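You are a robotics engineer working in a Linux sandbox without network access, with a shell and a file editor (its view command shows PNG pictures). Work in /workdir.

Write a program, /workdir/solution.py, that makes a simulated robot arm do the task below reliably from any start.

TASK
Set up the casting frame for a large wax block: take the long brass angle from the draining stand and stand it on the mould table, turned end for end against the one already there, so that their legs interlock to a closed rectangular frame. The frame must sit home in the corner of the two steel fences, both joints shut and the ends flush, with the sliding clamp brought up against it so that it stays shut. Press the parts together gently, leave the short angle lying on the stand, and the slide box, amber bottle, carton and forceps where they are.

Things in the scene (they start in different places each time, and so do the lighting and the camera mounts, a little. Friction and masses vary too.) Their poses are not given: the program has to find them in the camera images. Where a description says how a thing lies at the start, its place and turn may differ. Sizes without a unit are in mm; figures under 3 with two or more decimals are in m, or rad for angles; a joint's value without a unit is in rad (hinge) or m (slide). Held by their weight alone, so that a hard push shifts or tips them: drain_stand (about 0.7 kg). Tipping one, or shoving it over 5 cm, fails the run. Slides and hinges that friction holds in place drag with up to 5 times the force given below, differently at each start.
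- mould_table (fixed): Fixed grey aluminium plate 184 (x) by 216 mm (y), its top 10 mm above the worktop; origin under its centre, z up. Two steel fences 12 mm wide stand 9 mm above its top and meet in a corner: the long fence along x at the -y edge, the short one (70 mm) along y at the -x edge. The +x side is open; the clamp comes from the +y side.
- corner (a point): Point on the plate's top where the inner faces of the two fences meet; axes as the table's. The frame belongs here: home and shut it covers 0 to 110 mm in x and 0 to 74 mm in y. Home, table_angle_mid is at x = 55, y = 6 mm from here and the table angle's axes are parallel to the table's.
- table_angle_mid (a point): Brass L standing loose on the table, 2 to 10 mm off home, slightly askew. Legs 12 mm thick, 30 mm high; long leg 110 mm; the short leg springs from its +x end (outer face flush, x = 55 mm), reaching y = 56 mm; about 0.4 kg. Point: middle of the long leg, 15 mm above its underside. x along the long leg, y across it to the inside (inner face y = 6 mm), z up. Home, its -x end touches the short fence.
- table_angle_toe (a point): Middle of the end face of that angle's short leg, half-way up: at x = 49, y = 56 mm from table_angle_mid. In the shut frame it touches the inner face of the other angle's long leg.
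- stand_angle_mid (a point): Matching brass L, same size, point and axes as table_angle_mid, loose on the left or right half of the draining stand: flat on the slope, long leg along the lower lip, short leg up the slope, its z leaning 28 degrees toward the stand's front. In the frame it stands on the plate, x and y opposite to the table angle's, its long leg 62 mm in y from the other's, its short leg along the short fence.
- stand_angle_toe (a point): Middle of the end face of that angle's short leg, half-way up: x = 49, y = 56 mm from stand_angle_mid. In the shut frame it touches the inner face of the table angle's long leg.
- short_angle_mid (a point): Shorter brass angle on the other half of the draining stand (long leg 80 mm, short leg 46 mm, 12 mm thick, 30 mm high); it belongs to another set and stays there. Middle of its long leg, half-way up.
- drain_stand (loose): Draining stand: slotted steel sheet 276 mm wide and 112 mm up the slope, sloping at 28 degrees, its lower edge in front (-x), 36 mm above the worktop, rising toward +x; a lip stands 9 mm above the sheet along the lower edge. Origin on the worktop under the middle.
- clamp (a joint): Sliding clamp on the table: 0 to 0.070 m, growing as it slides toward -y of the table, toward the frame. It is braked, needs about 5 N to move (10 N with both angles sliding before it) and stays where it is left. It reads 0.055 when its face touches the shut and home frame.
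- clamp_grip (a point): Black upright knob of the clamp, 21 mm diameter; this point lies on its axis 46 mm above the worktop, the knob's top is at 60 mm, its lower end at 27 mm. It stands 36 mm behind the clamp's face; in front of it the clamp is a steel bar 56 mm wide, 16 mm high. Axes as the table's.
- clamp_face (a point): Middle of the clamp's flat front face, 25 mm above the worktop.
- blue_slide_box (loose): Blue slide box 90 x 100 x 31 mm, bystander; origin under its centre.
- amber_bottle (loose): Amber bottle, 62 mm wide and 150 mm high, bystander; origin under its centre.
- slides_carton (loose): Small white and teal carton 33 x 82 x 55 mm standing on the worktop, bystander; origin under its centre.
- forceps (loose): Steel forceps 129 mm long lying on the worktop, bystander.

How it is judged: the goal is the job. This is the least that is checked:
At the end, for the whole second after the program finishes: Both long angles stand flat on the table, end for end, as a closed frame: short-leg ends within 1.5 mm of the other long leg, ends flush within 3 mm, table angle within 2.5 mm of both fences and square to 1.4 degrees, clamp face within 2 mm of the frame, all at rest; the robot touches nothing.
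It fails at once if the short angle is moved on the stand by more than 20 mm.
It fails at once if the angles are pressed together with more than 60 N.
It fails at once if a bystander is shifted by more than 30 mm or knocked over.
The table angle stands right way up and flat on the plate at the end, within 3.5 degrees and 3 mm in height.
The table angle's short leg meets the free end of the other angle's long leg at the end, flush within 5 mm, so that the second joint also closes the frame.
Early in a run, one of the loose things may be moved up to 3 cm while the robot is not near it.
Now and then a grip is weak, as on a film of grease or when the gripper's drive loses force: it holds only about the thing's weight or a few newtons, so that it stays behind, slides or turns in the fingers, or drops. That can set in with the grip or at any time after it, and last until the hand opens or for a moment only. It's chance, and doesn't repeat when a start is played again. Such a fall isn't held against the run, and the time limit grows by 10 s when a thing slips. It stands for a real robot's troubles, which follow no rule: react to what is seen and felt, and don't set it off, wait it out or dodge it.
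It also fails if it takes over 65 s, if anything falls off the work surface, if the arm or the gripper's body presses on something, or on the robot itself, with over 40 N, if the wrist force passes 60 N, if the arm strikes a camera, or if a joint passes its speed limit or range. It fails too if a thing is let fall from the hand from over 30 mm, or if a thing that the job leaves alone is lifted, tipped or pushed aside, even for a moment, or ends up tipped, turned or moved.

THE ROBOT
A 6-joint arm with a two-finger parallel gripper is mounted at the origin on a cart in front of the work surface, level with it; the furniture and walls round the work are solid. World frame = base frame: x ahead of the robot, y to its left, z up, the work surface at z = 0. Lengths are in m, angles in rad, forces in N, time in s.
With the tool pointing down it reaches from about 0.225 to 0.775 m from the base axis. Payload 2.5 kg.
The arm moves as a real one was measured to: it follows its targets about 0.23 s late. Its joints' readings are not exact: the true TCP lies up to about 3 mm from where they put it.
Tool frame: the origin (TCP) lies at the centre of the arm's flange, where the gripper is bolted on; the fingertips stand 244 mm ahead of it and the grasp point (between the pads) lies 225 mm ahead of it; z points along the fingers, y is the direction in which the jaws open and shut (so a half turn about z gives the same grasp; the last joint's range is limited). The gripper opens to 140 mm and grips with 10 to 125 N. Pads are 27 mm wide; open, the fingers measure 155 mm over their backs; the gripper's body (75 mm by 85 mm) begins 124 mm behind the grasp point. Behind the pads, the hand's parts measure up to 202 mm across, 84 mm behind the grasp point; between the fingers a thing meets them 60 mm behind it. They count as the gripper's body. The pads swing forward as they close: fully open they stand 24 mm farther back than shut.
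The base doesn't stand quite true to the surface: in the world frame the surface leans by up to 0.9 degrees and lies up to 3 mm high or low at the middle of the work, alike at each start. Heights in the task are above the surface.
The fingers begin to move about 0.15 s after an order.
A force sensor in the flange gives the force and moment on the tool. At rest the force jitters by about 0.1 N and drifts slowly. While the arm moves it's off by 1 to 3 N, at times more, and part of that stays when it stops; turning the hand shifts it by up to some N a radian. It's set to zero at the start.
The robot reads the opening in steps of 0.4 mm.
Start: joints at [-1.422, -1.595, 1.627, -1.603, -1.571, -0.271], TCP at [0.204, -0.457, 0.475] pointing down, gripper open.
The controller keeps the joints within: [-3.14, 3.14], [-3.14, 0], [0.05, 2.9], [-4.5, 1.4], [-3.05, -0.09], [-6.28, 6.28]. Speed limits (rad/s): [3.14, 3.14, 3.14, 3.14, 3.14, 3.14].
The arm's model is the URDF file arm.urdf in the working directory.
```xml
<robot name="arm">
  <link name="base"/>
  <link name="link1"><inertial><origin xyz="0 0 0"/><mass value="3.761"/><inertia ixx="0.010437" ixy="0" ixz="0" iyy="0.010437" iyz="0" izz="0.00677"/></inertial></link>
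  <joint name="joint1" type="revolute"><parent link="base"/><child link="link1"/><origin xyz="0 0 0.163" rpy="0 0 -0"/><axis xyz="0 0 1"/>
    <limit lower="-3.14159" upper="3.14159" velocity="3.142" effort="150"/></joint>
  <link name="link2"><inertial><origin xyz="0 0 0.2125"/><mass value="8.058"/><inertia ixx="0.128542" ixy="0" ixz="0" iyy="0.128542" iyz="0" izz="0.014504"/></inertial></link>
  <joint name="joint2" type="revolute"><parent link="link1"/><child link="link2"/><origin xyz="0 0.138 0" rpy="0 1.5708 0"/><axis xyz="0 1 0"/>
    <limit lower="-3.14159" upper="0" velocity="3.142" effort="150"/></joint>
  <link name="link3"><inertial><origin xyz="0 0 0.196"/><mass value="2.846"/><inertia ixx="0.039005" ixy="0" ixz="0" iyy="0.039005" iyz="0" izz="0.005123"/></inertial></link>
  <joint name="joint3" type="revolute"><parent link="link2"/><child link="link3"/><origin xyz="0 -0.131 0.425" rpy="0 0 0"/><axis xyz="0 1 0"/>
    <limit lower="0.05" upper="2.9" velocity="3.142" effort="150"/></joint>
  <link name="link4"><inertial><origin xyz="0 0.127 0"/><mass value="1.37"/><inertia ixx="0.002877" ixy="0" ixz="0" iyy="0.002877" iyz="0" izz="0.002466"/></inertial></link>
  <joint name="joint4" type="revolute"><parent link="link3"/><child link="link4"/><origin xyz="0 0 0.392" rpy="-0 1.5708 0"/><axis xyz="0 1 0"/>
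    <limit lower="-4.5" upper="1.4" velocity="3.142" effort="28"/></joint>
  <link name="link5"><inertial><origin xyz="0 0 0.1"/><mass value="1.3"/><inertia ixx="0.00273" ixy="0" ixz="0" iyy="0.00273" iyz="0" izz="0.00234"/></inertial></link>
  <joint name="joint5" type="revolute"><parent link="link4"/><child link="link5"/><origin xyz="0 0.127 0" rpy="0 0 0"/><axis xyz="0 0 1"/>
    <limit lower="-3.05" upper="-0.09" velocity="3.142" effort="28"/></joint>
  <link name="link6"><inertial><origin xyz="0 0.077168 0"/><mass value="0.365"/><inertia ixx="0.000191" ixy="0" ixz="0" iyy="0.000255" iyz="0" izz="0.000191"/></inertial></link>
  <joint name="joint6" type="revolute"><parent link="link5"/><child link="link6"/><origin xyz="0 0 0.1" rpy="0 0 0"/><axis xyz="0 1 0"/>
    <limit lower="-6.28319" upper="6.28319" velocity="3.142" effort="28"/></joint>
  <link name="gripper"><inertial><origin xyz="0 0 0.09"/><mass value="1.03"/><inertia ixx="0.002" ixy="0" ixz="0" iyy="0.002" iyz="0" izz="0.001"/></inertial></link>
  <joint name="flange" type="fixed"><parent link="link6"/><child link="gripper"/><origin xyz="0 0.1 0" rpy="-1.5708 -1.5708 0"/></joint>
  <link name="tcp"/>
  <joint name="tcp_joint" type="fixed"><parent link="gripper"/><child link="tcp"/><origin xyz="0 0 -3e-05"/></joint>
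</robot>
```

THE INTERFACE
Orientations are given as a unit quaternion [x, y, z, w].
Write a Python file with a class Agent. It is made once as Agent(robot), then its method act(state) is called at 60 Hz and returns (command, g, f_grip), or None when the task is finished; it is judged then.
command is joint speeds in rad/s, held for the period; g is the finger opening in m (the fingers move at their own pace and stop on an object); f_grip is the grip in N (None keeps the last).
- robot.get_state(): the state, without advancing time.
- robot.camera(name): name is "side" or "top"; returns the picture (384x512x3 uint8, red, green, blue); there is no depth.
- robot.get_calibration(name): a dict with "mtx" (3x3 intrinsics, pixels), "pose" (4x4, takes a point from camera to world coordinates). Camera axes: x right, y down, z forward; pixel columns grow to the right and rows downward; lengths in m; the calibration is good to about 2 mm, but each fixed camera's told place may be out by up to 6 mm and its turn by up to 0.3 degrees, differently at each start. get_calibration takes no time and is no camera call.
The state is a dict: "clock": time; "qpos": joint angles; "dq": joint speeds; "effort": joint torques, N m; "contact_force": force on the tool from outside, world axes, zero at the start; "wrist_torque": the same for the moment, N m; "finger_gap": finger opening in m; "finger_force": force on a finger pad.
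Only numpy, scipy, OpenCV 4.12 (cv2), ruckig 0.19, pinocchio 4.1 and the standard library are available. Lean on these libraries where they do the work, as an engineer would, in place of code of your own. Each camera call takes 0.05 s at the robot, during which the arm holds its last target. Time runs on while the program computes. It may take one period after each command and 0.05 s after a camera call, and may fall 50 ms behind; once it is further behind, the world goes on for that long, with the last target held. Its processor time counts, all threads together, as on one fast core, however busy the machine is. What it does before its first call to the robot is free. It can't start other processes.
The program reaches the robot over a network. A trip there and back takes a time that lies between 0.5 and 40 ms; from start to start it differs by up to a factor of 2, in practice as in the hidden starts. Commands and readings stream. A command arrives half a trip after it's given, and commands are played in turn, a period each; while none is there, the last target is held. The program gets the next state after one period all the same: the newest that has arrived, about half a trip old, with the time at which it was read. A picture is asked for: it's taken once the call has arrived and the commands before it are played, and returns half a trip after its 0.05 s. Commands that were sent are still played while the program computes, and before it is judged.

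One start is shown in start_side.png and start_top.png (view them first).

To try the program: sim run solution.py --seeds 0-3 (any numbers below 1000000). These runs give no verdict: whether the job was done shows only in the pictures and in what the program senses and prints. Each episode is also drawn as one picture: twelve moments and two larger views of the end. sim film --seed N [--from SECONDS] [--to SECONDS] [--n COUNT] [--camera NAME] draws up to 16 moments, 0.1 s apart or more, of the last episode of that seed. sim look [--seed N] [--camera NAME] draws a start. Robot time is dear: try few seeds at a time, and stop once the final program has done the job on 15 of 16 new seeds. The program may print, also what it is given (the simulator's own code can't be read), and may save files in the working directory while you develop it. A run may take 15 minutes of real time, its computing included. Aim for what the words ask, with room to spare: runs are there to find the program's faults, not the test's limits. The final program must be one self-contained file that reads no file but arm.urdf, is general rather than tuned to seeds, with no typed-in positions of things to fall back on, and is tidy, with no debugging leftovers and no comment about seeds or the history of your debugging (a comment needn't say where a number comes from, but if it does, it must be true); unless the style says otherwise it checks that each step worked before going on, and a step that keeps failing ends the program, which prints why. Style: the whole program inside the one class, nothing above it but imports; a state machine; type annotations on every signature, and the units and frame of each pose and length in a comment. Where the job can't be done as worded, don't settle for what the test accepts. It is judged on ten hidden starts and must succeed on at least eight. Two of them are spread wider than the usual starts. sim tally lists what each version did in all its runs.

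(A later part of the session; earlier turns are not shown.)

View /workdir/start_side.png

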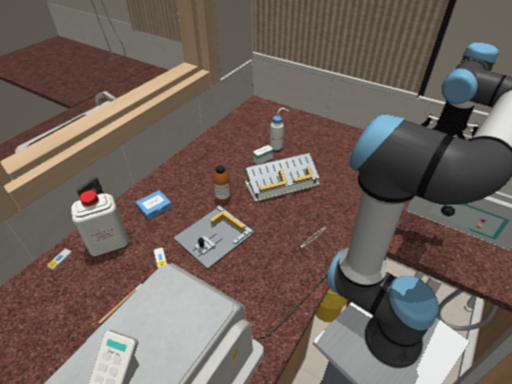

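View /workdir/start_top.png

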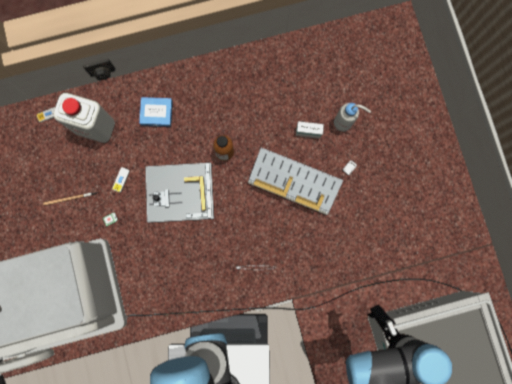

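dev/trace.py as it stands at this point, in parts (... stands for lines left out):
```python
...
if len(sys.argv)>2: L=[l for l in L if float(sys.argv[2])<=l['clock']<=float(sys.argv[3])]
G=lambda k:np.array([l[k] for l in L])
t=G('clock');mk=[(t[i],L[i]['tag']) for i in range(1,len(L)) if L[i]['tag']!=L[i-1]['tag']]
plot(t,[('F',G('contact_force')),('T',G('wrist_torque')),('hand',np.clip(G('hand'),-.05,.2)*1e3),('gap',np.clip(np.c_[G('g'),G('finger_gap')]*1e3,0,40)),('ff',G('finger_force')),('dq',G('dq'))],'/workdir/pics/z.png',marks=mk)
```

```bash
cd /workdir; export OMP_NUM_THREADS=1; cat > dev/bias.py <<'E'
import sys;sys.path.insert(0,'dev')
from offline import *
def shot(s,i):
    L,S=pickle.load(open(f'data/r{s}.pkl','rb'));d=S[i];a=Agent(Fake(load(0)))
    for k in('corner','first','second','stand','touched','handled','sensed','cameras','lip_run'):setattr(a,k,d[k])
    return a,[a.View(*v) for v in d['views']],d['pic'].astype('f4')
def bases(a,v,shapes,poses,w,groups):
    out=[]
    import copy
    for g in groups:
        sh=[s.copy() for s in shapes]
        for k,s in enumerate(sh): s[:,15]=[g(k,f) for f in s]
        out.append(a.render(v,sh,poses,w).ravel())
    return np.array(out).T
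if __name__=='__main__':
  ims=[]
  for s in range(7):
    a,(top,side),pic=shot(s,-1)
    P=[a.corner@a.pose(a.FIRST_HOME),a.corner@a.pose(a.SECOND_HOME,np.pi)];Lg=a.long_angle
    fence=np.vstack([a.box_faces((-.016,-.012,0),(.164,0,.009)),a.box_faces((-.012,0,0),(0,.07,.009))])
    row=[]
    for v in(top,side):
        w=a.window(v,[Lg]*2,P,3)
        B=bases(a,v,[Lg,Lg,fence],P+[a.corner],w,[lambda k,f:k<2 and f[14]!=0,lambda k,f:k<2 and f[12]!=0,lambda k,f:k<2 and f[13]!=0,lambda k,f:k==2])
        B=np.c_[B,1-np.minimum(1,B@[1,2.5,2.5,1])];c=np.linalg.lstsq(B,v.image[w].ravel(),rcond=None)[0];print(s,c,end='   ')
    print()
    g=np.mgrid[-.025:.13:310j,-.025:.12:290j,.03:.03:1j][...,0].T[::-1]
    px=a.project(top,g@a.corner[:3,:3].T+a.corner[:3,3]).astype('f4')
    i1=cv2.remap(pic,px,None,cv2.INTER_CUBIC)[...,::-1].copy();i2=np.repeat(cv2.remap(top.image,px,None,cv2.INTER_CUBIC)[...,None]*160+50,3,2)
    for im in(i1,i2):
        for r in((0,0,110,74),(12,12,98,62)): cv2.rectangle(im,(2*(r[0]+25),2*(120-r[1])),(2*(r[2]+25),2*(120-r[3])),(255,0,0))
    ims.append(np.vstack([i1,i2]))
  cv2.imwrite('pics/z.png',np.clip(np.hstack(ims[1:]),0,255).astype('u1'))
E
python dev/bias.py
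```

View /workdir/pics/z.png

```text
0 [0.95 0.68 0.3  0.03 0.04]   0 [ 1.12  0.67  0.62 -0.12 -0.03]   
1 [0.96 0.59 0.54 0.14 0.11]   1 [1.19 0.64 0.93 0.05 0.02]   
2 [1.   0.56 0.57 0.06 0.05]   2 [ 1.22  0.72  0.89 -0.06 -0.02]   
3 [ 0.91  0.29 -0.68 -0.09  0.  ]   3 [ 1.1   0.47  0.65 -0.12 -0.03]   
4 [ 1.04  1.2  -0.43 -0.09  0.05]   4 [ 1.04  0.47  0.49 -0.19 -0.  ]   
5 [ 1.09  0.68 -0.1  -0.02  0.09]   5 [ 1.43  0.5   0.59 -0.16  0.  ]   
6 [ 0.87  0.74 -1.11 -0.07 -0.02]   6 [ 1.16  0.57  0.52 -0.29 -0.08]
```

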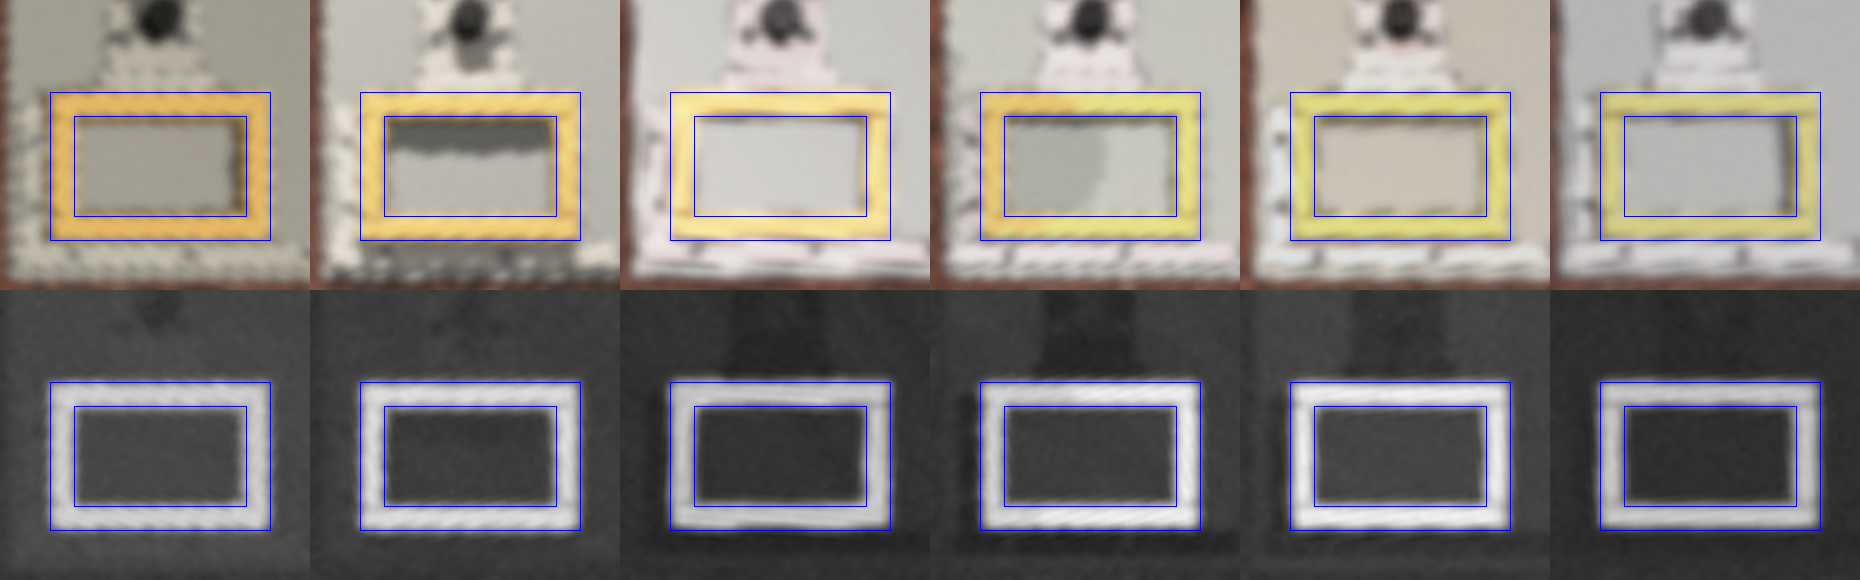

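```bash
cd /workdir; python - <<'E'
import pickle,numpy as np
np.set_printoptions(precision=2,suppress=True,linewidth=200)
for s,t0,t1 in((1,15.6,17.1),(4,15.1,16.1)):
    L,_=pickle.load(open(f'data/r{s}.pkl','rb'));print(s)
    for l in L[::2]:
        if t0<l['clock']<t1: print(round(l['clock'],2),'ff %.1f gap %.1f'%(l['finger_force'],l['finger_gap']*1e3),l['hand']*1e3,l['contact_force'],l['wrist_torque'])
E
sim film --seed 1 --from 16.0 --to 17.6 --n 12 --camera side
```

```text
1
15.63 ff 0.0 gap 16.8 [-149.31 -267.46   45.86] [-3.06  9.77 -1.29] [0.47 0.83 0.16]
15.67 ff 0.0 gap 14.0 [-149.29 -267.47   45.89] [-3.18  9.76 -1.14] [0.47 0.83 0.15]
15.7 ff 12.4 gap 11.2 [-149.39 -267.35   45.71] [-5.8  10.49  0.83] [0.63 1.26 0.09]
15.73 ff 44.9 gap 9.6 [-149.33 -267.39   45.82] [-4.57 11.47  0.49] [0.69 1.17 0.16]
15.77 ff 49.4 gap 9.2 [-149.34 -267.39   45.84] [-5.01 11.63  0.72] [0.74 1.2  0.18]
15.8 ff 49.4 gap 9.2 [-149.33 -267.41   45.88] [-5.04 11.51  0.6 ] [0.74 1.17 0.18]
15.83 ff 49.4 gap 9.2 [-149.29 -267.38   45.89] [-5.16 11.57  0.85] [0.74 1.17 0.18]
15.87 ff 49.4 gap 9.2 [-149.29 -267.36   45.86] [-5.14 11.36  0.66] [0.74 1.17 0.19]
15.9 ff 49.4 gap 9.2 [-149.28 -267.38   45.88] [-5.05 11.55  0.86] [0.75 1.17 0.19]
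15.93 ff 49.4 gap 9.2 [-149.3  -267.37   45.85] [-5.3  11.59  0.78] [0.75 1.17 0.19]
15.97 ff 49.4 gap 9.2 [-149.3  -267.39   45.87] [-5.24 11.78  0.74] [0.76 1.15 0.2 ]
16.0 ff 49.4 gap 9.2 [-149.3  -267.39   45.89] [-5.21 11.48  0.6 ] [0.75 1.16 0.2 ]
16.03 ff 49.4 gap 9.2 [-149.29 -267.37   45.85] [-5.32 11.4   0.3 ] [0.74 1.13 0.21]
16.07 ff 48.9 gap 9.2 [-149.38 -267.29   45.81] [-2.81  9.89 -4.02] [0.61 1.05 0.22]
16.1 ff 48.7 gap 9.2 [-149.47 -267.22   46.09] [-1.66  8.77 -5.73] [0.56 0.99 0.24]
16.13 ff 48.8 gap 9.2 [-149.61 -267.14   46.89] [-3.69  9.61 -7.1 ] [0.9  1.6  0.14]
16.17 ff 48.8 gap 9.2 [-149.74 -267.     48.3 ] [-3.38 10.84 -6.19] [0.91 1.61 0.15]
16.2 ff 48.8 gap 9.2 [-149.7  -267.02   50.38] [-3.8  10.13 -5.95] [0.88 1.54 0.15]
16.23 ff 48.8 gap 9.2 [-149.64 -267.08   52.7 ] [-3.18 10.39 -6.11] [0.86 1.5  0.15]
16.27 ff 48.8 gap 9.2 [-149.62 -267.16   55.21] [-3.02 11.03 -6.3 ] [0.85 1.5  0.16]
16.3 ff 48.8 gap 9.2 [-149.55 -267.2    57.82] [-2.94 10.63 -5.84] [0.85 1.5  0.16]
16.33 ff 48.8 gap 9.2 [-149.55 -267.21   60.41] [-2.77  9.58 -5.43] [0.84 1.5  0.15]
16.37 ff 48.8 gap 9.2 [-149.52 -267.24   63.02] [-3.31  9.57 -5.58] [0.84 1.48 0.15]
16.4 ff 48.8 gap 9.2 [-149.46 -267.23   65.43] [-3.09  9.99 -4.89] [0.81 1.42 0.15]
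16.43 ff 48.8 gap 9.2 [-149.4  -267.33   67.44] [-2.83 10.01 -4.37] [0.79 1.39 0.15]
16.47 ff 48.8 gap 9.2 [-149.39 -267.37   68.72] [-3.01  9.97 -5.36] [0.79 1.4  0.16]
16.5 ff 48.8 gap 9.2 [-149.38 -267.34   69.47] [-3.09  9.84 -5.47] [0.82 1.44 0.15]
16.53 ff 48.8 gap 9.2 [-149.52 -267.24   69.76] [-3.1  10.29 -5.71] [0.82 1.44 0.16]
16.57 ff 48.8 gap 9.2 [-149.77 -266.96   69.89] [-3.24  9.74 -5.97] [0.8  1.43 0.15]
16.6 ff 48.8 gap 9.2 [-150.31 -266.46   69.87] [-2.75  9.91 -5.9 ] [0.81 1.39 0.16]
16.63 ff 47.2 gap 9.2 [-151.25 -265.55   69.73] [-2.99 10.27 -4.83] [0.76 1.36 0.16]
16.67 ff 42.5 gap 9.2 [-152.65 -264.17   69.52] [-3.24  9.11 -4.04] [0.72 1.28 0.15]
16.7 ff 30.7 gap 9.2 [-154.6  -262.35   69.21] [-2.75  9.87 -2.69] [0.55 0.96 0.13]
16.73 ff 0.0 gap 1.2 [-157.07 -259.91   68.76] [-2.91 10.72 -1.54] [0.47 0.87 0.14]
16.77 ff 0.0 gap 0.0 [-160.02 -257.06   68.4 ] [-2.36  9.48 -0.78] [0.42 0.69 0.16]
16.8 ff 0.0 gap 0.0 [-163.69 -253.51   67.69] [-2.67 10.   -0.62] [0.4  0.67 0.15]
16.83 ff 0.0 gap 0.0 [-167.62 -249.71   67.09] [-1.72 10.4  -1.89] [0.38 0.63 0.15]
16.87 ff 0.0 gap 0.0 [-171.29 -246.12   66.78] [-1.8   9.42 -1.43] [0.34 0.59 0.14]
16.9 ff 0.0 gap 0.0 [-174.51 -243.     66.68] [-1.49  9.34 -0.61] [0.32 0.56 0.14]
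16.93 ff 0.0 gap 0.0 [-177.21 -240.36   66.68] [-1.76  9.65  0.68] [0.32 0.54 0.15]
16.97 ff 0.0 gap 0.0 [-179.42 -238.18   66.69] [-2.51  8.42  1.06] [0.31 0.52 0.15]
17.0 ff 0.0 gap 0.0 [-181.16 -236.49   66.74] [-2.19  9.67  0.08] [0.31 0.51 0.14]
17.03 ff 0.0 gap 0.0 [-182.47 -235.18   66.82] [-1.54  9.48  0.01] [0.31 0.48 0.14]
17.07 ff 0.0 gap 0.0 [-183.52 -234.15   66.81] [-2.64  9.6  -0.76] [0.3  0.49 0.14]
4
15.11 ff 0.0 gap 17.6 [  61.01 -340.18   50.94] [6.   2.27 1.48] [0.39 0.53 0.12]
15.14 ff 2.3 gap 14.8 [  60.93 -340.18   50.9 ] [-0.11  3.88  0.38] [ 0.81  2.31 -0.09]
15.18 ff 9.6 gap 11.6 [  60.77 -340.16   50.71] [4.2  3.86 3.68] [0.67 0.91 0.11]
15.21 ff 37.2 gap 9.6 [  60.89 -340.22   50.87] [2.77 3.79 4.77] [0.57 0.97 0.06]
15.24 ff 49.7 gap 8.8 [  61.03 -340.26   51.04] [3.32 3.87 4.07] [0.66 0.85 0.12]
15.28 ff 49.7 gap 8.8 [  60.99 -340.26   51.02] [3.28 3.54 4.09] [0.6  0.87 0.09]
15.31 ff 49.6 gap 8.8 [  61.03 -340.24   51.07] [3.51 3.79 3.5 ] [0.6  0.87 0.09]
15.34 ff 49.6 gap 8.8 [  61.   -340.26   51.03] [3.49 3.61 3.9 ] [0.59 0.85 0.09]
15.38 ff 49.8 gap 8.8 [  61.04 -340.26   51.07] [3.08 3.91 4.98] [0.58 0.77 0.09]
15.41 ff 49.7 gap 8.8 [  61.06 -340.27   51.1 ] [3.01 4.07 4.67] [0.6 0.8 0.1]
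15.44 ff 24.0 gap 10.8 [  61.02 -340.23   51.06] [4.05 3.02 2.39] [0.4  0.8  0.04]
15.47 ff 19.1 gap 11.2 [  61.   -340.26   51.01] [4.53 2.85 1.76] [0.39 0.78 0.05]
15.51 ff 17.7 gap 11.2 [  60.99 -340.26   50.99] [4.65 2.52 1.49] [0.38 0.77 0.04]
15.54 ff 17.2 gap 11.2 [  60.95 -340.22   51.02] [4.88 2.26 1.34] [0.4  0.79 0.05]
15.57 ff 16.8 gap 11.2 [  60.85 -340.15   51.19] [4.97 2.87 0.33] [0.52 0.82 0.11]
15.61 ff 15.6 gap 11.2 [  60.78 -340.08   51.98] [ 5.05  3.28 -0.3 ] [0.62 0.89 0.13]
15.64 ff 14.0 gap 11.2 [  60.72 -340.     53.38] [ 5.27  2.8  -0.27] [0.66 1.   0.14]
15.68 ff 13.2 gap 11.2 [  60.68 -340.01   55.29] [ 4.18  2.64 -1.  ] [0.71 1.27 0.09]
15.71 ff 12.5 gap 11.2 [  60.67 -340.05   57.52] [ 4.15  2.09 -1.06] [0.66 1.28 0.06]
15.74 ff 10.4 gap 11.2 [  60.7  -340.12   59.96] [ 3.7   2.62 -1.29] [0.68 1.37 0.06]
15.78 ff 0.0 gap 4.8 [  61.01 -340.16   62.76] [5.68 0.74 2.95] [0.2  0.56 0.05]
15.81 ff 0.0 gap 0.4 [  61.12 -340.28   65.52] [5.21 2.37 1.13] [0.39 0.54 0.13]
15.84 ff 0.0 gap 0.0 [  61.13 -340.27   68.12] [5.31 2.48 0.78] [0.4  0.53 0.12]
15.88 ff 0.0 gap 0.0 [  61.18 -340.28   70.64] [6.73 1.84 1.9 ] [0.37 0.5  0.13]
15.91 ff 0.0 gap 0.0 [  61.21 -340.35   72.81] [6.23 2.4  0.95] [0.4  0.51 0.14]
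15.94 ff 0.0 gap 0.0 [  61.22 -340.34   74.56] [6.06 2.4  1.17] [0.4  0.53 0.13]
15.97 ff 0.0 gap 0.0 [  61.22 -340.31   75.92] [5.62 2.57 0.81] [0.4  0.53 0.13]
16.01 ff 0.0 gap 0.0 [  61.21 -340.3    76.93] [6.04 1.84 0.95] [0.4  0.52 0.12]
16.04 ff 0.0 gap 0.0 [  61.14 -340.29   77.66] [5.79 2.03 0.96] [0.4  0.53 0.12]
16.07 ff 0.0 gap 0.0 [  61.12 -340.29   78.22] [5.72 1.91 1.24] [0.38 0.51 0.12]
picture: /workdir/pics/part_0_1.png
```

View /workdir/pics/part_0_1.png

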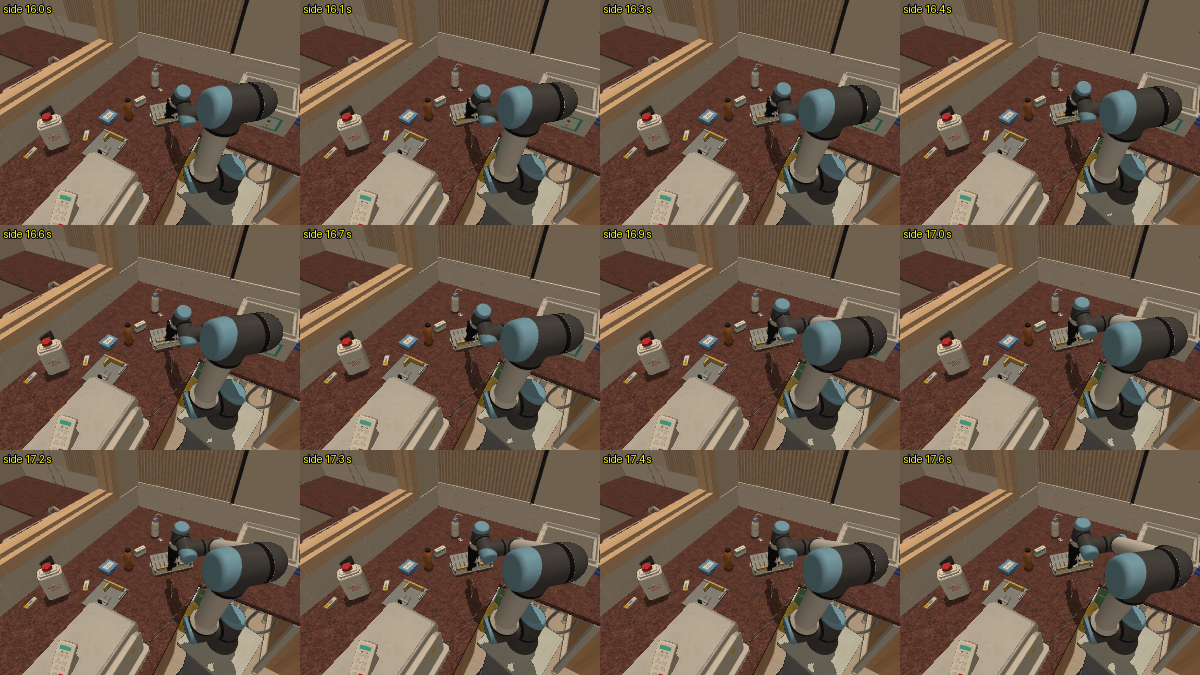

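```bash
cd /workdir; cp solution.py dev/v1.py; python - <<'E'
s=open('solution.py').read()
def rep(a,b):
    global s
    assert s.count(a)==1,a
    s=s.replace(a,b)
def sect(a,b,new): rep(s[s.index(a):s.index(b)],new)

rep('''    GRIP_FIRM, GRIP_LIGHT = 50.0, 12.0  # N
''','''    GRIP_FIRM, GRIP_LIGHT = 50.0, 12.0  # N
    ASTRIDE = 0.028  # m, opening that leaves a leg free between the pads
''')
rep('''    CARRY_Z = 0.073  # m, world z of the carried angle's middle
    MAX_TRIES = 4''','''    CARRY_HEIGHT = 0.048  # m, of the carried angle's underside above the plate
    MAX_TRIES = 5''')
rep('''    GRIP_DEPTH = 0.015  # fingertips below the angle's top; the stand's lip stays under them
''','')
sect("    # Ways to rest","    # Weights of red",'''    # Ways to rest: roll about the long leg (rad), height of the angle's middle above the floor (m).
    UPRIGHT, ON_STAND = (0.0, 0.015), (np.radians(28), 0.052)
    ON_ITS_BACK, UPSIDE_DOWN = (np.pi / 2, 0.006), (np.pi, 0.015)

    # How far a fit may stray from its guess: world x, y, z (m), turns about them (rad); 0 is fixed.
    RESTING = (0.02, 0.02, 0.0, 0.0, 0.0, 0.3)
    PROPPED = (0.02, 0.02, 0.015, 0.2, 0.2, 0.3)

''')
s=s.replace("self.FLAT","self.RESTING")
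sect("        self.corner = self.first = self.second","        self.machine =",'''        # Poses, all set by survey().
        self.corner = self.first = self.second = self.short = self.stand = np.eye(4)
        self.hold = np.eye(4)  # pose of the gripping hand in the angle frame
        self.landing_roll = 0.0  # rad, at which the held angle is to be set down
        self.drag = 0.0  # N, of the clamp's brake
        self.touched = False  # the corner has been felt, and the cameras aligned with it
        self.handled = False  # the second angle has been gripped, so it may lie anyhow
        self.seated = False  # the second angle has been felt to meet the fence and the first
        self.clamped = False  # the clamp has been felt to meet the shut frame
        self.tries = Counter()  # by state
''')
rep('state, tries, reason = states.SURVEY, Counter(), ""','state, reason = states.SURVEY, ""')
s=s.replace(" tries[state]"," self.tries[state]")

sect("    def survey(","    def seat_first",'''    def survey(self) -> Generator[None, None, State]:
        """From the start pose, find the table and the three angles, and align the two cameras."""
        yield
        top, side, picture = self.photograph()
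        grey = top._replace(image=picture @ self.GREY)
        shape = self.long_angle
        guesses = self.search(shape, 0.0, self.PLATE_Z + self.HEIGHT / 2, top, count=3)
        guess = max(guesses, key=lambda pose: self.plate_cover(pose, grey))
        self.first = self.fit([shape], [guess], [self.RESTING], [top])[0]
        self.require(self.match(shape, self.first, top) > self.GOOD_MATCH
                     and self.plate_cover(self.first, grey) > 0.7, "no angle seen on a grey plate")
        self.corner = self.fit_table(grey, top)

        rest = self.without(top, shape, self.first)
        self.second = self.locate(shape, [self.ON_STAND], [rest])
        self.short = self.locate(self.short_angle, [self.ON_STAND],
                                 [self.without(rest, shape, self.second)])
        middle = self.relative(self.second, self.short)[0, 3] / 2  # m, second angle's x
        lip_end = middle + np.copysign(self.LIP_HALF, self.relative(self.second, self.corner)[0, 3])
        self.stand = self.pose((*(self.second @ [lip_end, 0, 0, 1])[:2], 0),
                               self.yaw(self.second) + np.pi / 2)

        seen = self.fit([shape], [self.first], [self.RESTING], [side], blurs=(3, 1.5, 0))[0]
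        if self.match(shape, seen, side) > self.GOOD_MATCH:
            self.shift_camera("side", self.first[:3, 3] - seen[:3, 3])
        return self.State.INSPECT

    def inspect(self) -> Generator[None, None, State]:
        """Move out of the cameras' way, measure the angles and the clamp, and choose the next step."""
        yield from self.clear_view()
        top, side, picture = self.photograph()
        self.measure_angles(top, side)
        if not self.touched:
            return self.State.SEAT_FIRST
        first = self.offset(self.first, self.FIRST_HOME, 0.0)
        second = self.offset(self.second, self.SECOND_HOME, np.pi)
        in_slot = self.in_slot(self.second)
        self.report(f"off home (x mm, y mm, mrad): first {np.round(first * 1e3, 1)}, "
                    f"second {np.round(second * 1e3, 1) if in_slot else 'away'}")

        near_home = (0.0018, 0.004, 0.05)  # m, m, rad: the clamp takes up what is left in y and yaw
        home = (0.0018, 0.0022, 0.018)  # m, m, rad
        in_the_way = not in_slot and np.hypot(*second[:2]) < 0.13
        if np.any(np.abs(first) > near_home) and not in_the_way:
            return self.State.SEAT_FIRST
        if not in_slot:
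            return self.State.GRASP
        if not self.seated or np.any(np.abs(second) > near_home):
            return self.State.SEAT_SECOND
        if (not self.clamped or np.any(np.abs([first, second, second - first]) > home)
                or self.measure_knob(top, picture) > self.KNOB_SHUT_Y + 0.006):
            return self.State.CLAMP
        return self.State.DONE

''')
rep("    KNOB_X, KNOB_OPEN_Y","    KNOB_X, KNOB_OPEN_Y")
rep("    # Ways to rest","    LIP_HALF = 0.15  # m, half the length of the stand's lip, and a margin\n\n    # Ways to rest")

sect("    def grasp(","    def clamp(",'''    def grasp(self) -> Generator[None, None, State]:
        """Grip the second angle, wherever it lies."""
        self.hold, self.landing_roll = self.choose_hold()
        on_stand = self.rests_like(self.second, self.ON_STAND[0])
        uphill = 0.0015 if on_stand else 0.0  # m, so that closing does not push it into the lip
        grip = self.second @ self.pose((0, uphill, 0)) @ self.hold
        self.require(grip[2, 2] > np.cos(0.8), "the angle lies so that the hand cannot get at it")
        near_yaw = self.drop_off()[3]

        def above(height: float) -> np.ndarray:
            """Hand target this far (m) back from the grip, along the fingers."""
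            return self.to_target(grip @ self.pose((0, 0, height)), near_yaw)

        def touching() -> bool:
            """Whether a finger touches anything."""
            return self.pad_force() > 0.5

        corners = self.vertices(self.long_angle, self.relative(grip, self.second))
        clear = corners[:, 2].max() + 0.012  # m, back from the grip: past the whole angle
        self.opening, self.grip, self.seated = 0.034, self.GRIP_LIGHT, False
        aloft = np.r_[above(0.1)[:2], self.TRAVEL_Z - 0.02, above(0)[3:]]
        yield from self.move(aloft, above(clear + 0.03), above(clear), blend=0.025)
        yield from self.move(above(0.009), speed=0.03, stop=touching)
        self.require(not touching(), "a finger met something beside the angle")
        yield from self.move(above(0.0), speed=0.012, stop=touching)
        if touching():
            yield from self.move(self.backed_off(0.002))
        self.handled = True
        for opening in np.linspace(self.opening, 0.0, 36):
            self.opening = opening
            yield
        self.grip = self.GRIP_FIRM
        yield from self.wait(0.2)
        self.require(self.holding() and self.sensed["finger_gap"] < self.THICK + 0.003,
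                     "the fingers did not close on a leg")
        return self.State.CARRY

    def carry(self) -> Generator[None, None, State]:
        """Lift the angle, level it and take it low round the stand's front to above its place."""
        goal = self.drop_off() + [0, 0, self.CARRY_HEIGHT, 0, 0, 0]
        underside = self.vertices(self.long_angle, self.second)[:, 2].min() - self.corner[2, 3]  # m
        lifted = self.target + [0, 0, max(0.025, self.CARRY_HEIGHT - underside), 0, 0, 0]
        lane = -0.105  # m, stand x, at which the turning angle clears the stand
        start, end = (np.linalg.solve(self.stand, [*place[:3], 1]) for place in (lifted, goal))
        route = []
        if start[1] * end[1] < 0 and start[0] > lane:
            route.append(np.r_[(self.stand @ [lane, start[1], 0, 1])[:2], goal[2], lifted[3], 0, 0])
        if start[1] * end[1] < 0 and end[0] > lane:
            route.append(np.r_[(self.stand @ [lane, np.copysign(0.04, end[1]), 0, 1])[:2], goal[2:]])

        def lost() -> bool:
            """Whether the angle has left the fingers; until then, keep track of it."""
            if self.holding():
                self.second = self.hand() @ np.linalg.inv(self.hold)
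            return not self.holding()

        yield from self.move(lifted, speed=0.08, stop=lost)
        if not lost():
            yield from self.move(*route, goal, speed=0.3, blend=0.025, stop=lost)
        self.require(not lost(), "the angle slipped out of the fingers")
        return self.State.SET_DOWN

    def set_down(self) -> Generator[None, None, State]:
        """Lower the angle onto the plate. Unless it landed upright as planned, look at it next."""
        goal = self.drop_off()
        yield from self.move(goal + [0, 0, 0.022, 0, 0, 0], speed=0.08)
        yield from self.put_down(goal[2] - 0.012)
        as_planned = self.landing_roll == 0.0 and abs(self.target[2] - goal[2]) < 0.004
        return self.State.SEAT_SECOND if as_planned else self.State.RETREAT

    def put_down(self, lowest: float) -> Generator[None, None, None]:
        """Lower the hand, at most to a world z (m), until the angle is borne; then let go."""
        yield from self.wait(self.SETTLE)
        hanging = self.sensed["contact_force"][2]  # N

        def borne() -> bool:
            """Whether something takes more than the angle's weight, or the angle is gone."""
            return self.sensed["contact_force"][2] > hanging + 6.0 or not self.holding()

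        yield from self.move(np.r_[self.target[:2], lowest, self.target[3:]], speed=0.016,
                             stop=borne)
        self.second = self.hand() @ np.linalg.inv(self.hold)
        self.require(self.holding(), "the angle slipped out of the fingers")
        self.opening = max(self.ASTRIDE, self.sensed["finger_gap"] + 0.012)
        yield from self.wait(0.45)

    def seat_second(self) -> Generator[None, None, State]:
        """With the open fingers astride its long leg, push the angle to the fence, then shut."""
        self.opening, self.grip = self.ASTRIDE, self.GRIP_FIRM
        z = self.HEIGHT / 2  # m, corner frame: above the fences
        if self.target[2] > self.at(0, 0, self.HEIGHT)[2]:
            x, y = (self.relative(self.corner, self.second) @ [self.BALANCE_X, 0, 0, 1])[:2]
            yield from self.move(self.at(x, y, 0.11), self.at(x, y, self.HEIGHT + 0.008), blend=0.03)
            yield from self.move(self.at(x, y, z), speed=0.03, stop=lambda: self.pad_force() > 0.5)
            self.require(self.pad_force() < 0.5, "a finger met something beside the angle")
        yield from self.push(0, self.THICK + self.PAD_HALF, 0.004, 6.0, 0.012, "short fence")
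        x, y = self.SECOND_HOME[0] - 0.010, self.relative(self.corner, self.hand())[1, 3]
        yield from self.move(self.at(x, y, z))
        shut = self.LONG[1] + self.THICK - self.ASTRIDE / 2  # m, corner y of the hand
        yield from self.push(1, shut, 0.004, 8.0, 0.012, "table angle")
        self.second, self.seated = self.corner @ self.pose(self.SECOND_HOME, np.pi), True
        yield from self.move(self.at(x, shut + 0.006, z))
        return self.State.INSPECT

''')
rep('''        yield from self.push(1, shut, 0.004, self.drag + 8.0, 0.008, "frame")
''','''        felt = yield from self.push(1, shut, 0.004, self.drag + 8.0, 0.008, "frame")
        self.require(felt < shut + 0.0018, "the clamp stopped before the frame was shut")
''')
rep('''        back = self.to_target(self.hand() @ self.pose((0, 0, 0.03)), self.target[3])
        yield from self.move(back, bump=np.inf)
''','''        yield from self.move(self.backed_off(0.04), speed=0.15, bump=np.inf)
''')
sect("    def hand_on_angle","    def offset(",'''    def backed_off(self, distance: float) -> np.ndarray:
        """Hand target a distance (m) back from the present pose, along the fingers."""
        return self.to_target(self.hand() @ self.pose((0, 0, distance)), self.target[3])

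    def choose_hold(self) -> tuple[np.ndarray, float]:
        """The steepest way to grip the second angle: hand pose in the angle frame, landing roll (rad).

        Upright, it is gripped across the long leg, over its centre of mass unless that keeps failing.
        Fallen over, it is gripped across the short leg, rolled past its tipping point and let
        settle, which brings it a quarter turn nearer to upright.
        """
        x = self.BALANCE_X - 0.012 * max(0, self.tries[self.State.GRASP] - 1)  # m
        holds = [(self.pose((x, 0, 0), np.pi), 0.0)]
        for roll, _ in (self.ON_ITS_BACK, self.UPSIDE_DOWN):
            leaning = self.pose(((self.LONG[0] - self.THICK) / 2, 0.028, 0), roll=np.radians(20) - roll)
            holds.append((leaning @ self.pose((0, 0, 0), -np.pi / 2), roll - np.radians(60)))
        return max(holds, key=lambda hold: (self.second @ hold[0])[2, 2])

    def drop_off(self) -> np.ndarray:
        """Hand target that stands the held angle on the plate, clear of the fence and the first."""
        _, proud, skew = self.offset(self.first, self.FIRST_HOME, 0.0)
        clear = np.array([0.022, 0.016, 0] if self.landing_roll else [0.008, 0.005, 0])  # m
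        clear[1] += np.clip(proud + abs(skew) * self.LONG[0] / 2, 0, 0.02)
        angle = self.pose(self.SECOND_HOME + clear, np.pi, roll=self.landing_roll)
        angle[2, 3] -= self.vertices(self.long_angle, angle)[:, 2].min()
        return self.to_target(self.corner @ angle @ self.hold, self.yaw(self.corner))

''')
sect("    def in_slot","    def shift_camera",'''    def in_slot(self, angle: np.ndarray) -> bool:
        """Whether the second angle, at this pose, can be slid home without lifting it."""
        x, y, turn = self.offset(angle, self.SECOND_HOME, np.pi)
        height = self.relative(self.corner, angle)[2, 3] - self.HEIGHT / 2  # m, above the plate
        return bool(-0.003 < x < 0.035 and -0.003 < y < 0.028 and abs(turn) < 0.15
                    and self.rests_like(angle, 0.0) and height < 0.004)

    @staticmethod
    def rests_like(angle: np.ndarray, roll: float) -> bool:
        """Whether an angle's pose has its long leg level and about this roll (rad)."""
        return bool(angle[2, :3] @ [0, np.sin(roll), np.cos(roll)] > np.cos(0.1))

    def floor(self, place: np.ndarray) -> float:
        """World z (m) of the plate or the worktop under a place (m, world frame)."""
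        x, y = np.linalg.solve(self.corner, [*place, 1])[:2]
        left, right, front, back = self.PLATE
        return self.corner[2, 3] - (0.0 if left < x < right and front < y < back else self.PLATE_Z)

    @staticmethod
    def vertices(shape: np.ndarray, pose: np.ndarray) -> np.ndarray:
        """The corners (m) of a body's faces, four to a face, in the parent frame of its pose."""
        return shape[:, :12].reshape(-1, 3) @ pose[:3, :3].T + pose[:3, 3]

''')
rep('''        self.corner, self.first, self.second, self.stand = (
            self.pose(shift) @ pose for pose in (self.corner, self.first, self.second, self.stand))''','''        self.corner, self.first, self.second, self.short, self.stand = self.pose(shift) @ np.array(
            [self.corner, self.first, self.second, self.short, self.stand])''')
rep('''held apart by a leg, less what the pads give."""
        return bool(self.opening == 0.0 and 0.005 < self.sensed["finger_gap"] < 0.020)''','''held apart by something."""
        return bool(self.opening == 0.0 and self.sensed["finger_gap"] > 0.005)''')
sect("    def clear_view","        self.require(best is not None",'''    def table_points(self) -> np.ndarray:
        """Points (m, world frame) spread over the frame's place and the clamp's track."""
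        return np.array([(self.corner @ [x, y, 0.02, 1])[:3] for x in (-0.015, 0.055, 0.135)
                         for y in (-0.015, 0.04, 0.1, 0.185)])

    def clear_view(self) -> Generator[None, None, None]:
        """Rise and move to a near spot from which the arm does not hide the work."""
        table, slot = self.table_points(), self.at(*self.SECOND_HOME)
        if self.touched and not self.in_slot(self.second):
            work = self.second[:3, 3]
            needed = work + np.mgrid[-0.08:0.08:3j, -0.08:0.08:3j, 0:0:1j].reshape(3, -1).T
            wished = [("top", table, 0.2), ("side", needed, 0.6 * self.handled)]  # worth, in m
            yaw = self.to_target(self.second @ self.choose_hold()[0], slot[3])[3]
        else:
            work, needed, wished, yaw = slot[:3], table, [], slot[3]
        spots = [np.r_[work[:2] - (back, right), self.TRAVEL_Z, yaw, 0, 0]
                 for back in np.arange(-0.12, 0.33, 0.04) for right in np.arange(-0.4, 0.45, 0.04)]
        spots = [spot for spot in spots if 0.3 < np.hypot(*spot[:2]) < 0.68
                 and 0.2 < spot[0] < max(work[0], slot[0]) + 0.01 and spot[1] < slot[1]]
        best, lowest = None, np.inf
        for spot in sorted(spots, key=lambda spot: np.linalg.norm(spot[:2] - work[:2])):
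            cost = np.linalg.norm(spot[:2] - work[:2])  # m
            if cost >= lowest:
                break
            spheres = self.arm_spheres(self.solve(spot))
            if not self.hidden(spheres, "top", needed):
                cost += sum(worth * self.hidden(spheres, camera, points)
                            for camera, points, worth in wished)
                if cost < lowest:
                    best, lowest = spot, cost
''')
rep('''np.vstack([
            shape[:, :12].reshape(-1, 3) @ pose[:3, :3].T + pose[:3, 3]
            for shape, pose in zip(shapes, poses)]))[:, ::-1]''','''np.vstack(list(map(self.vertices, shapes, poses))))[:, ::-1]''')
rep('''np.vstack([shape[:, :12].reshape(-1, 4, 3) @ pose[:3, :3].T + pose[:3, 3]
                           for shape, pose in zip(shapes, poses)])''','''np.vstack(list(map(self.vertices, shapes, poses))).reshape(-1, 4, 3)''')
rep("0.35 + 0.35 * np.maximum(normals[:, 2], 0) + 0.3 * facing","0.27 + 0.35 * np.maximum(normals[:, 2], 0) + 0.38 * facing")
rep('''rest: Sequence[float], view: View,
               count: int = 1) -> list[np.ndarray]:
        """Rough poses, best first and at different places, of an angle resting in a given way."""
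        pitch, roll, height = rest
''','''roll: float, height: float, view: View,
               count: int = 1) -> list[np.ndarray]:
        """Rough poses, best first and apart, of an angle with a given roll (rad) and world z (m)."""
''')
s=s.replace("yaw, pitch, roll)], around","yaw, roll=roll)], around").replace(".argmax()], pitch, roll))",".argmax()], roll=roll))")
sect("    def locate(","    def plate_cover",'''    def explained(self, shape: np.ndarray, pose: np.ndarray, views: Sequence[View]) -> float:
        """How much of the brass in the views an angle at this pose accounts for."""
        total = 0.0
        for view in views:
            window = self.window(view, [shape], [pose], 3)
            total += (np.sum((view.image * view.visible)[window] ** 2)
                      - np.sum(self.misfit(view, [shape], [pose], window) ** 2))
        return float(total)

    def locate(self, shape: np.ndarray, rests: Sequence[tuple[float, float]],
               views: Sequence[View], propped: bool = False) -> np.ndarray:
        """Pose of an angle that rests in one of the given ways, or if allowed is propped up askew.

        It is searched for in the first view and fitted to all of them.
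        """
        poses = []
        for roll, height in rests:
            guess = self.search(shape, roll, height, views[0])[0]
            floor = self.floor(guess[:3, 3])
            guess[:3, 3] = self.unproject(views[0], self.project(views[0], guess[:3, 3]),
                                          floor + height)
            for turn in (0.0, np.pi) if (roll, height) == self.ON_ITS_BACK else (0.0,):
                turned = self.pose(guess[:3, 3], self.yaw(guess) + turn, roll=roll)
                poses += self.fit([shape], [turned], [self.RESTING], views[:1])
        poses.sort(key=lambda pose: -self.explained(shape, pose, views))
        pose = poses[0]
        if propped:
            askew = max((self.fit([shape], [guess], [self.PROPPED], views, (2.5, 1, 0))[0]
                         for guess in poses[:2]), key=lambda fit: self.explained(shape, fit, views))
            if askew[2, :3] @ pose[2, :3] < np.cos(0.12) or abs(askew[2, 3] - pose[2, 3]) > 0.007:
                if self.explained(shape, askew, views) > 1.03 * self.explained(shape, pose, views):
                    pose = askew
        self.require(self.match(shape, pose, views[0]) > self.GOOD_MATCH, "an angle is not in sight")
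        return pose

    def without(self, view: View, shape: np.ndarray, pose: np.ndarray) -> View:
        """The view with a body, at a known pose, taken out of it."""
        window = self.window(view, [shape], [pose], 3)
        image = view.image.copy()
        image[window] = self.misfit(view, [shape], [pose], window).reshape(image[window].shape)
        return view._replace(image=image)

''')
sect("    def measure_angles","    def measure_knob",'''    def measure_frame(self, top: View) -> bool:
        """Fit both long angles together, flat on the plate; tells whether they were found there."""
        shapes = [self.long_angle] * 2
        flat = [self.pose((*pose[:2, 3], self.corner[2, 3] + self.HEIGHT / 2), self.yaw(pose))
                for pose in (self.first, self.second)]
        poses = self.fit(shapes, flat, [self.RESTING] * 2, [top])
        found = min(self.match(self.long_angle, pose, top) for pose in poses) > 0.9
        if found:
            self.first, self.second = poses
        return found

    def measure_angles(self, top: View, side: View) -> None:
        """Update the poses of the long angles that matter now, and of the stand if it has moved."""
        shape = self.long_angle
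        if self.in_slot(self.second) and self.measure_frame(top):
            return
        table = self.window(top, [self.box_faces((0, 0, 0), (0.125, 0.075, 0.03))], [self.corner], 1)
        if top.visible[table].mean() > 0.9:
            self.first = self.fit([shape], [self.first], [self.RESTING], [top])[0]
            if self.match(shape, self.first, top) < self.GOOD_MATCH:
                near = np.zeros_like(top.visible)
                near[table] = 1
                near = cv2.dilate(near, np.ones((21, 21))) * top.visible
                self.first = self.locate(shape, [self.UPRIGHT], [top._replace(visible=near)])
        if not self.touched:
            return
        views = [self.without(view, shape, self.first) for view in (top, side)]
        if self.handled:
            views = [self.without(view, self.short_angle, self.short) for view in views]
            rests = (self.ON_STAND, self.UPRIGHT, self.ON_ITS_BACK, self.UPSIDE_DOWN)
            self.second = self.locate(shape, rests, views, propped=True)
            if self.in_slot(self.second):
                self.measure_frame(top)
        else:
            before, self.second = self.second, self.locate(shape, [self.ON_STAND], views[:1])
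            moved = self.second @ np.linalg.inv(before)
            self.short, self.stand = moved @ self.short, moved @ self.stand

''')
open('solution.py','w').write(s)
s=open('dev/logged.py').read()
s=s.replace("'lip_run'","'short'")
open('dev/logged.py','w').write(s)
s=open('dev/offline.py').read()
s=s.replace(",'run %.3f'%a.lip_run]",",'stand',a.stand[:2,3]]")
open('dev/offline.py','w').write(s)
E
export OMP_NUM_THREADS=1; python dev/offline.py
```

```text
0 0.43s [ 0.56 -0.01] A [ 8.32  5.86 15.78] 1.0 knob 157.0 B [ 0.55 -0.31] -104 1.0 stand [ 0.6 -0.1] side [ 15.79 -12.53] 0.94 0.88 dB [0. 0. 0.] 0.14s
1 0.44s [0.57 0.14] A [ 5.07  4.18 -5.72] 1.0 knob 158.0 B [ 0.51 -0.14] -119 1.0 stand [ 0.55 -0.07] side [-0.05  8.35] 0.99 0.95 dB [0. 0. 0.] 0.14s
2 0.44s [0.49 0.04] A [  6.78   5.   -37.79] 1.0 knob 159.0 B [ 0.43 -0.33] -128 0.99 stand [ 0.56 -0.16] side [  2.18 -10.05] 0.97 0.15 dB [0. 0. 0.] 0.14s
3 0.42s [0.47 0.  ] A [  3.53   4.67 -29.38] 0.97 knob 156.0 B [ 0.57 -0.24] -123 0.98 stand [ 0.62 -0.18] side [-0.72 -4.91] 0.93 0.8 dB [0. 0. 0.] 0.14s
4 0.44s [0.46 0.06] A [  6.88   4.65 -26.69] 0.99 knob 154.0 B [ 0.44 -0.27] -107 0.96 stand [ 0.5  -0.06] side [ 0.06 -4.06] 0.93 0.25 dB [0. 0. 0.] 0.14s
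5 0.42s [0.43 0.1 ] A [  3.05   4.49 -34.06] 1.0 knob 165.0 B [ 0.43 -0.25] -100 0.96 stand [ 0.46 -0.04] side [ 2.58 -3.96] 0.93 0.44 dB [0. 0. 0.] 0.15s
6 0.42s [ 0.51 -0.04] A [  9.41   5.32 -13.44] 0.95 knob 158.0 B [ 0.47 -0.36] -104 0.93 stand [ 0.53 -0.15] side [-0.29 -6.7 ] 0.9 0.08 dB [0. 0. 0.] 0.14s
7 0.43s [ 0.54 -0.01] A [ 4.54  6.   23.6 ] 0.99 knob 156.0 B [ 0.48 -0.21] -114 0.99 stand [ 0.52 -0.14] side [ 4.92 -5.87] 0.92 0.87 dB [0. 0. 0.] 0.14s
8 0.42s [ 0.59 -0.01] A [ 9.21  3.76 -9.68] 1.0 knob 163.0 B [ 0.48 -0.33] -108 0.99 stand [ 0.55 -0.12] side [0.24 6.94] 0.99 0.73 dB [0. 0. 0.] 0.14s
9 0.41s [ 0.58 -0.06] A [ 7.72  6.27 31.62] 1.0 knob 165.0 B [ 0.55 -0.29] -120 1.0 stand [ 0.66 -0.1 ] side [ 16.65 -13.17] 0.92 0.81 dB [0. 0. 0.] 0.13s
10 0.43s [0.42 0.05] A [ 6.2   2.8  27.62] 0.99 knob 160.0 B [ 0.52 -0.34] -124 0.99 stand [ 0.64 -0.16] side [ 4.12 -8.67] 0.96 0.87 dB [0. 0. 0.] 0.14s
11 0.43s [0.49 0.07] A [  3.36   6.03 -33.  ] 0.99 knob 154.0 B [ 0.57 -0.14] -100 1.0 stand [ 0.58 -0.06] side [-16.9   -5.78] 0.97 0.9 dB [0. 0. 0.] 0.14s
12 0.42s [0.51 0.22] A [  4.94   3.1  -32.93] 0.98 knob 154.0 B [ 0.56 -0.25] -96 0.99 stand [ 0.58 -0.03] side [ 6.36 -4.17] 0.92 0.76 dB [0. 0. 0.] 0.14s
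13 0.41s [0.44 0.07] A [  3.08   6.09 -42.05] 0.99 knob 155.0 B [ 0.55 -0.34] -101 1.0 stand [ 0.59 -0.12] side [12.34 -0.3 ] 0.96 0.91 dB [0. 0. 0.] 0.14s
14 0.42s [0.55 0.16] A [ 7.13  4.77 15.62] 1.0 knob 160.0 B [ 0.57 -0.18] -85 0.97 stand [0.55 0.03] side [-1.16  1.5 ] 0.97 0.89 dB [0. 0. 0.] 0.14s
15 0.42s [0.49 0.06] A [  6.63   3.17 -13.22] 1.0 knob 160.0 B [ 0.41 -0.28] -125 0.99 stand [ 0.53 -0.11] side [ 7.45 -3.34] 0.93 0.21 dB [0. 0. 0.] 0.14s
100 0.39s [0.48 0.22] A [ 9.94  4.87 32.15] 0.99 knob 154.0 B [ 0.47 -0.19] -81 0.99 stand [ 0.45 -0.11]
101 0.40s [0.5  0.01] A [  3.98   7.26 -13.56] 0.99 knob 153.0 B [ 0.39 -0.29] -97 0.97 stand [ 0.42 -0.08]
102 0.40s [0.42 0.1 ] A [ 5.72  6.85 -0.43] 0.98 knob 152.0 B [ 0.5  -0.31] -66 0.98 stand [ 0.41 -0.11]
103 0.40s [0.52 0.09] A [8.16 4.35 5.3 ] 0.98 knob 155.0 B [ 0.47 -0.19] -111 0.98 stand [0.54 0.01]
104 0.41s [0.54 0.17] A [ 5.21  6.33 -6.68] 1.0 knob 158.0 B [ 0.6  -0.08] -72 1.0 stand [ 0.57 -0.  ]
105 0.40s [0.46 0.01] A [4.93 4.11 0.28] 1.0 knob 156.0 B [ 0.58 -0.13] -94 0.99 stand [ 0.58 -0.04]
106 0.40s [0.55 0.15] A [  9.8    2.97 -25.31] 0.99 knob 161.0 B [ 0.44 -0.12] -80 0.94 stand [ 0.43 -0.04]
107 0.40s [0.49 0.04] A [ 5.7   4.74 31.51] 0.97 knob 163.0 B [ 0.47 -0.24] -100 0.97 stand [ 0.51 -0.02]
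108 0.40s [0.54 0.1 ] A [ 4.26  3.83 28.34] 0.99 knob 158.0 B [ 0.57 -0.33] -105 0.99 stand [ 0.63 -0.12]
109 0.42s [0.52 0.1 ] A [ 7.38  2.77 -1.98] 0.98 knob 157.0 B [ 0.62 -0.16] -111 0.96 stand [ 0.65 -0.09]
110 0.40s [ 0.47 -0.02] A [4.2  6.59 7.66] 0.99 knob 163.0 B [ 0.43 -0.19] -112 0.99 stand [ 0.46 -0.11]
111 0.40s [ 0.54 -0.06] A [ 7.85  3.48 36.56] 0.99 knob 163.0 B [ 0.49 -0.32] -119 1.0 stand [ 0.59 -0.13]
112 0.38s [0.53 0.17] A [  3.41   7.17 -18.17] 0.99 knob 161.0 B [ 0.51 -0.29] -84 0.98 stand [ 0.48 -0.07]
113 0.38s [0.55 0.07] A [  4.82   7.46 -27.66] 0.93 knob 163.0 B [ 0.5  -0.16] -108 0.93 stand [ 0.53 -0.08]
114 0.38s [ 0.5  -0.04] A [6.74 5.37 0.64] 0.99 knob 154.0 B [ 0.4  -0.29] -98 0.98 stand [ 0.43 -0.08]
115 0.40s [0.48 0.01] A [  2.55   4.53 -10.55] 0.97 knob 162.0 B [ 0.6  -0.23] -80 0.96 stand [ 0.57 -0.02]
116 0.40s [0.55 0.19] A [6.35 4.35 0.22] 1.0 knob 162.0 B [ 0.41 -0.34] -95 0.99 stand [ 0.43 -0.12]
117 0.40s [ 0.46 -0.06] A [  5.2    6.08 -13.72] 0.97 knob 165.0 B [ 0.69 -0.12] -118 0.99 stand [ 0.58 -0.31]
118 0.40s [0.5 0.1] A [ 5.31  4.24 26.56] 0.96 knob 159.0 B [ 0.51 -0.26] -70 0.94 stand [ 0.44 -0.06]
119 0.40s [0.52 0.11] A [  7.4    3.4  -39.32] 0.96 knob 157.0 B [ 0.61 -0.09] -94 0.94 stand [ 0.61 -0.01]
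120 0.39s [0.44 0.1 ] A [  5.86   5.19 -12.04] 0.97 knob 153.0 B [ 0.59 -0.19] -101 0.98 stand [0.63 0.02]
121 0.40s [ 0.55 -0.02] A [  5.82   6.62 -17.15] 0.96 knob 160.0 B [ 0.49 -0.26] -101 0.94 stand [ 0.53 -0.05]
122 0.40s [ 0.59 -0.02] A [  8.42   4.09 -35.71] 0.99 knob 153.0 B [ 0.59 -0.15] -109 0.99 stand [ 0.62 -0.07]
123 0.40s [ 0.55 -0.02] A [  3.48   5.83 -18.23] 1.0 knob 154.0 B [ 0.58 -0.32] -91 1.0 stand [ 0.58 -0.11]
124 0.39s [ 0.56 -0.01] A [6.91 8.1  0.49] 0.99 knob 159.0 B [ 0.44 -0.23] -93 0.98 stand [ 0.44 -0.15]
125 0.40s [0.49 0.04] A [ 1.97  7.27 24.7 ] 1.0 knob 160.0 B [ 0.56 -0.24] -94 0.98 stand [ 0.57 -0.16]
126 0.40s [0.51 0.08] A [ 2.9   2.42 33.48] 1.0 knob 158.0 B [ 0.59 -0.12] -104 0.99 stand [ 0.61 -0.03]
127 0.41s [ 0.52 -0.02] A [ 4.3   5.84 21.48] 0.97 knob 163.0 B [ 0.39 -0.27] -102 0.96 stand [ 0.43 -0.05]
128 0.41s [0.48 0.14] A [ 3.18  4.86 27.36] 0.98 knob 158.0 B [ 0.43 -0.14] -73 0.96 stand [ 0.41 -0.06]
129 0.42s [0.52 0.06] A [  8.19   4.94 -13.67] 0.99 knob 155.0 B [ 0.57 -0.19] -90 0.97 stand [0.57 0.03]
130 0.40s [0.6  0.11] A [7.15 4.2  1.06] 0.97 knob 156.0 B [ 0.6  -0.16] -95 0.97 stand [ 0.6  -0.08]
131 0.41s [0.5  0.04] A [2.51 8.11 6.21] 0.99 knob 157.0 B [ 0.46 -0.22] -114 0.98 stand [ 0.55 -0.02]
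132 0.42s [0.54 0.06] A [ 8.15  4.88 38.13] 1.0 knob 152.0 B [ 0.58 -0.09] -118 0.98 stand [ 0.62 -0.01]
133 0.40s [0.41 0.11] A [ 5.86  4.57 21.14] 0.98 knob 159.0 B [ 0.5 -0.1] -99 0.96 stand [ 0.51 -0.02]
134 0.40s [0.5  0.04] A [ 5.42  6.88 13.14] 1.0 knob 163.0 B [ 0.53 -0.36] -120 1.0 stand [ 0.64 -0.17]
135 0.39s [ 0.58 -0.06] A [ 3.22  4.06 -2.56] 1.0 knob 151.0 B [ 0.58 -0.23] -129 0.98 stand [ 0.63 -0.16]
136 0.40s [0.48 0.07] A [  7.01   6.69 -33.  ] 0.97 knob 162.0 B [ 0.51 -0.22] -126 0.98 stand [ 0.56 -0.15]
137 0.40s [ 0.46 -0.04] A [  5.97   4.6  -15.12] 1.0 knob 163.0 B [ 0.58 -0.22] -71 0.99 stand [ 0.55 -0.14]
138 0.41s [0.6  0.12] A [  8.19   5.32 -26.61] 0.97 knob 163.0 B [ 0.5  -0.19] -111 0.95 stand [0.58 0.01]
139 0.42s [0.54 0.07] A [  8.74   4.46 -22.46] 0.97 knob 154.0 B [ 0.64 -0.08] -101 0.93 stand [ 0.65 -0.  ]
140 0.42s [0.5  0.02] A [  6.3    4.66 -21.53] 0.99 knob 163.0 B [ 0.54 -0.28] -123 0.99 stand [ 0.66 -0.1 ]
141 0.40s [0.49 0.08] A [  6.83   4.67 -18.6 ] 1.0 knob 159.0 B [ 0.61 -0.1 ] -122 1.0 stand [ 0.65 -0.03]
142 0.41s [0.47 0.12] A [  8.29   5.63 -21.83] 1.0 knob 160.0 B [ 0.47 -0.08] -114 0.99 stand [ 0.5  -0.01]
143 0.41s [0.55 0.15] A [  5.86   8.45 -34.72] 0.97 knob 158.0 B [ 0.62 -0.23] -112 0.97 stand [ 0.65 -0.15]
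144 0.42s [0.52 0.15] A [ 4.02  3.3  24.1 ] 0.99 knob 157.0 B [ 0.52 -0.14] -105 0.99 stand [ 0.54 -0.06]
145 0.41s [0.51 0.04] A [ 8.22  5.14 20.55] 0.98 knob 161.0 B [ 0.6  -0.27] -125 0.98 stand [ 0.72 -0.1 ]
146 0.41s [0.46 0.03] A [7.12 4.67 7.98] 0.97 knob 163.0 B [ 0.58 -0.19] -110 0.97 stand [ 0.61 -0.12]
147 0.40s [0.56 0.04] A [ 8.4   3.65 19.58] 0.99 knob 161.0 B [ 0.61 -0.15] -123 0.99 stand [ 0.66 -0.08]
```

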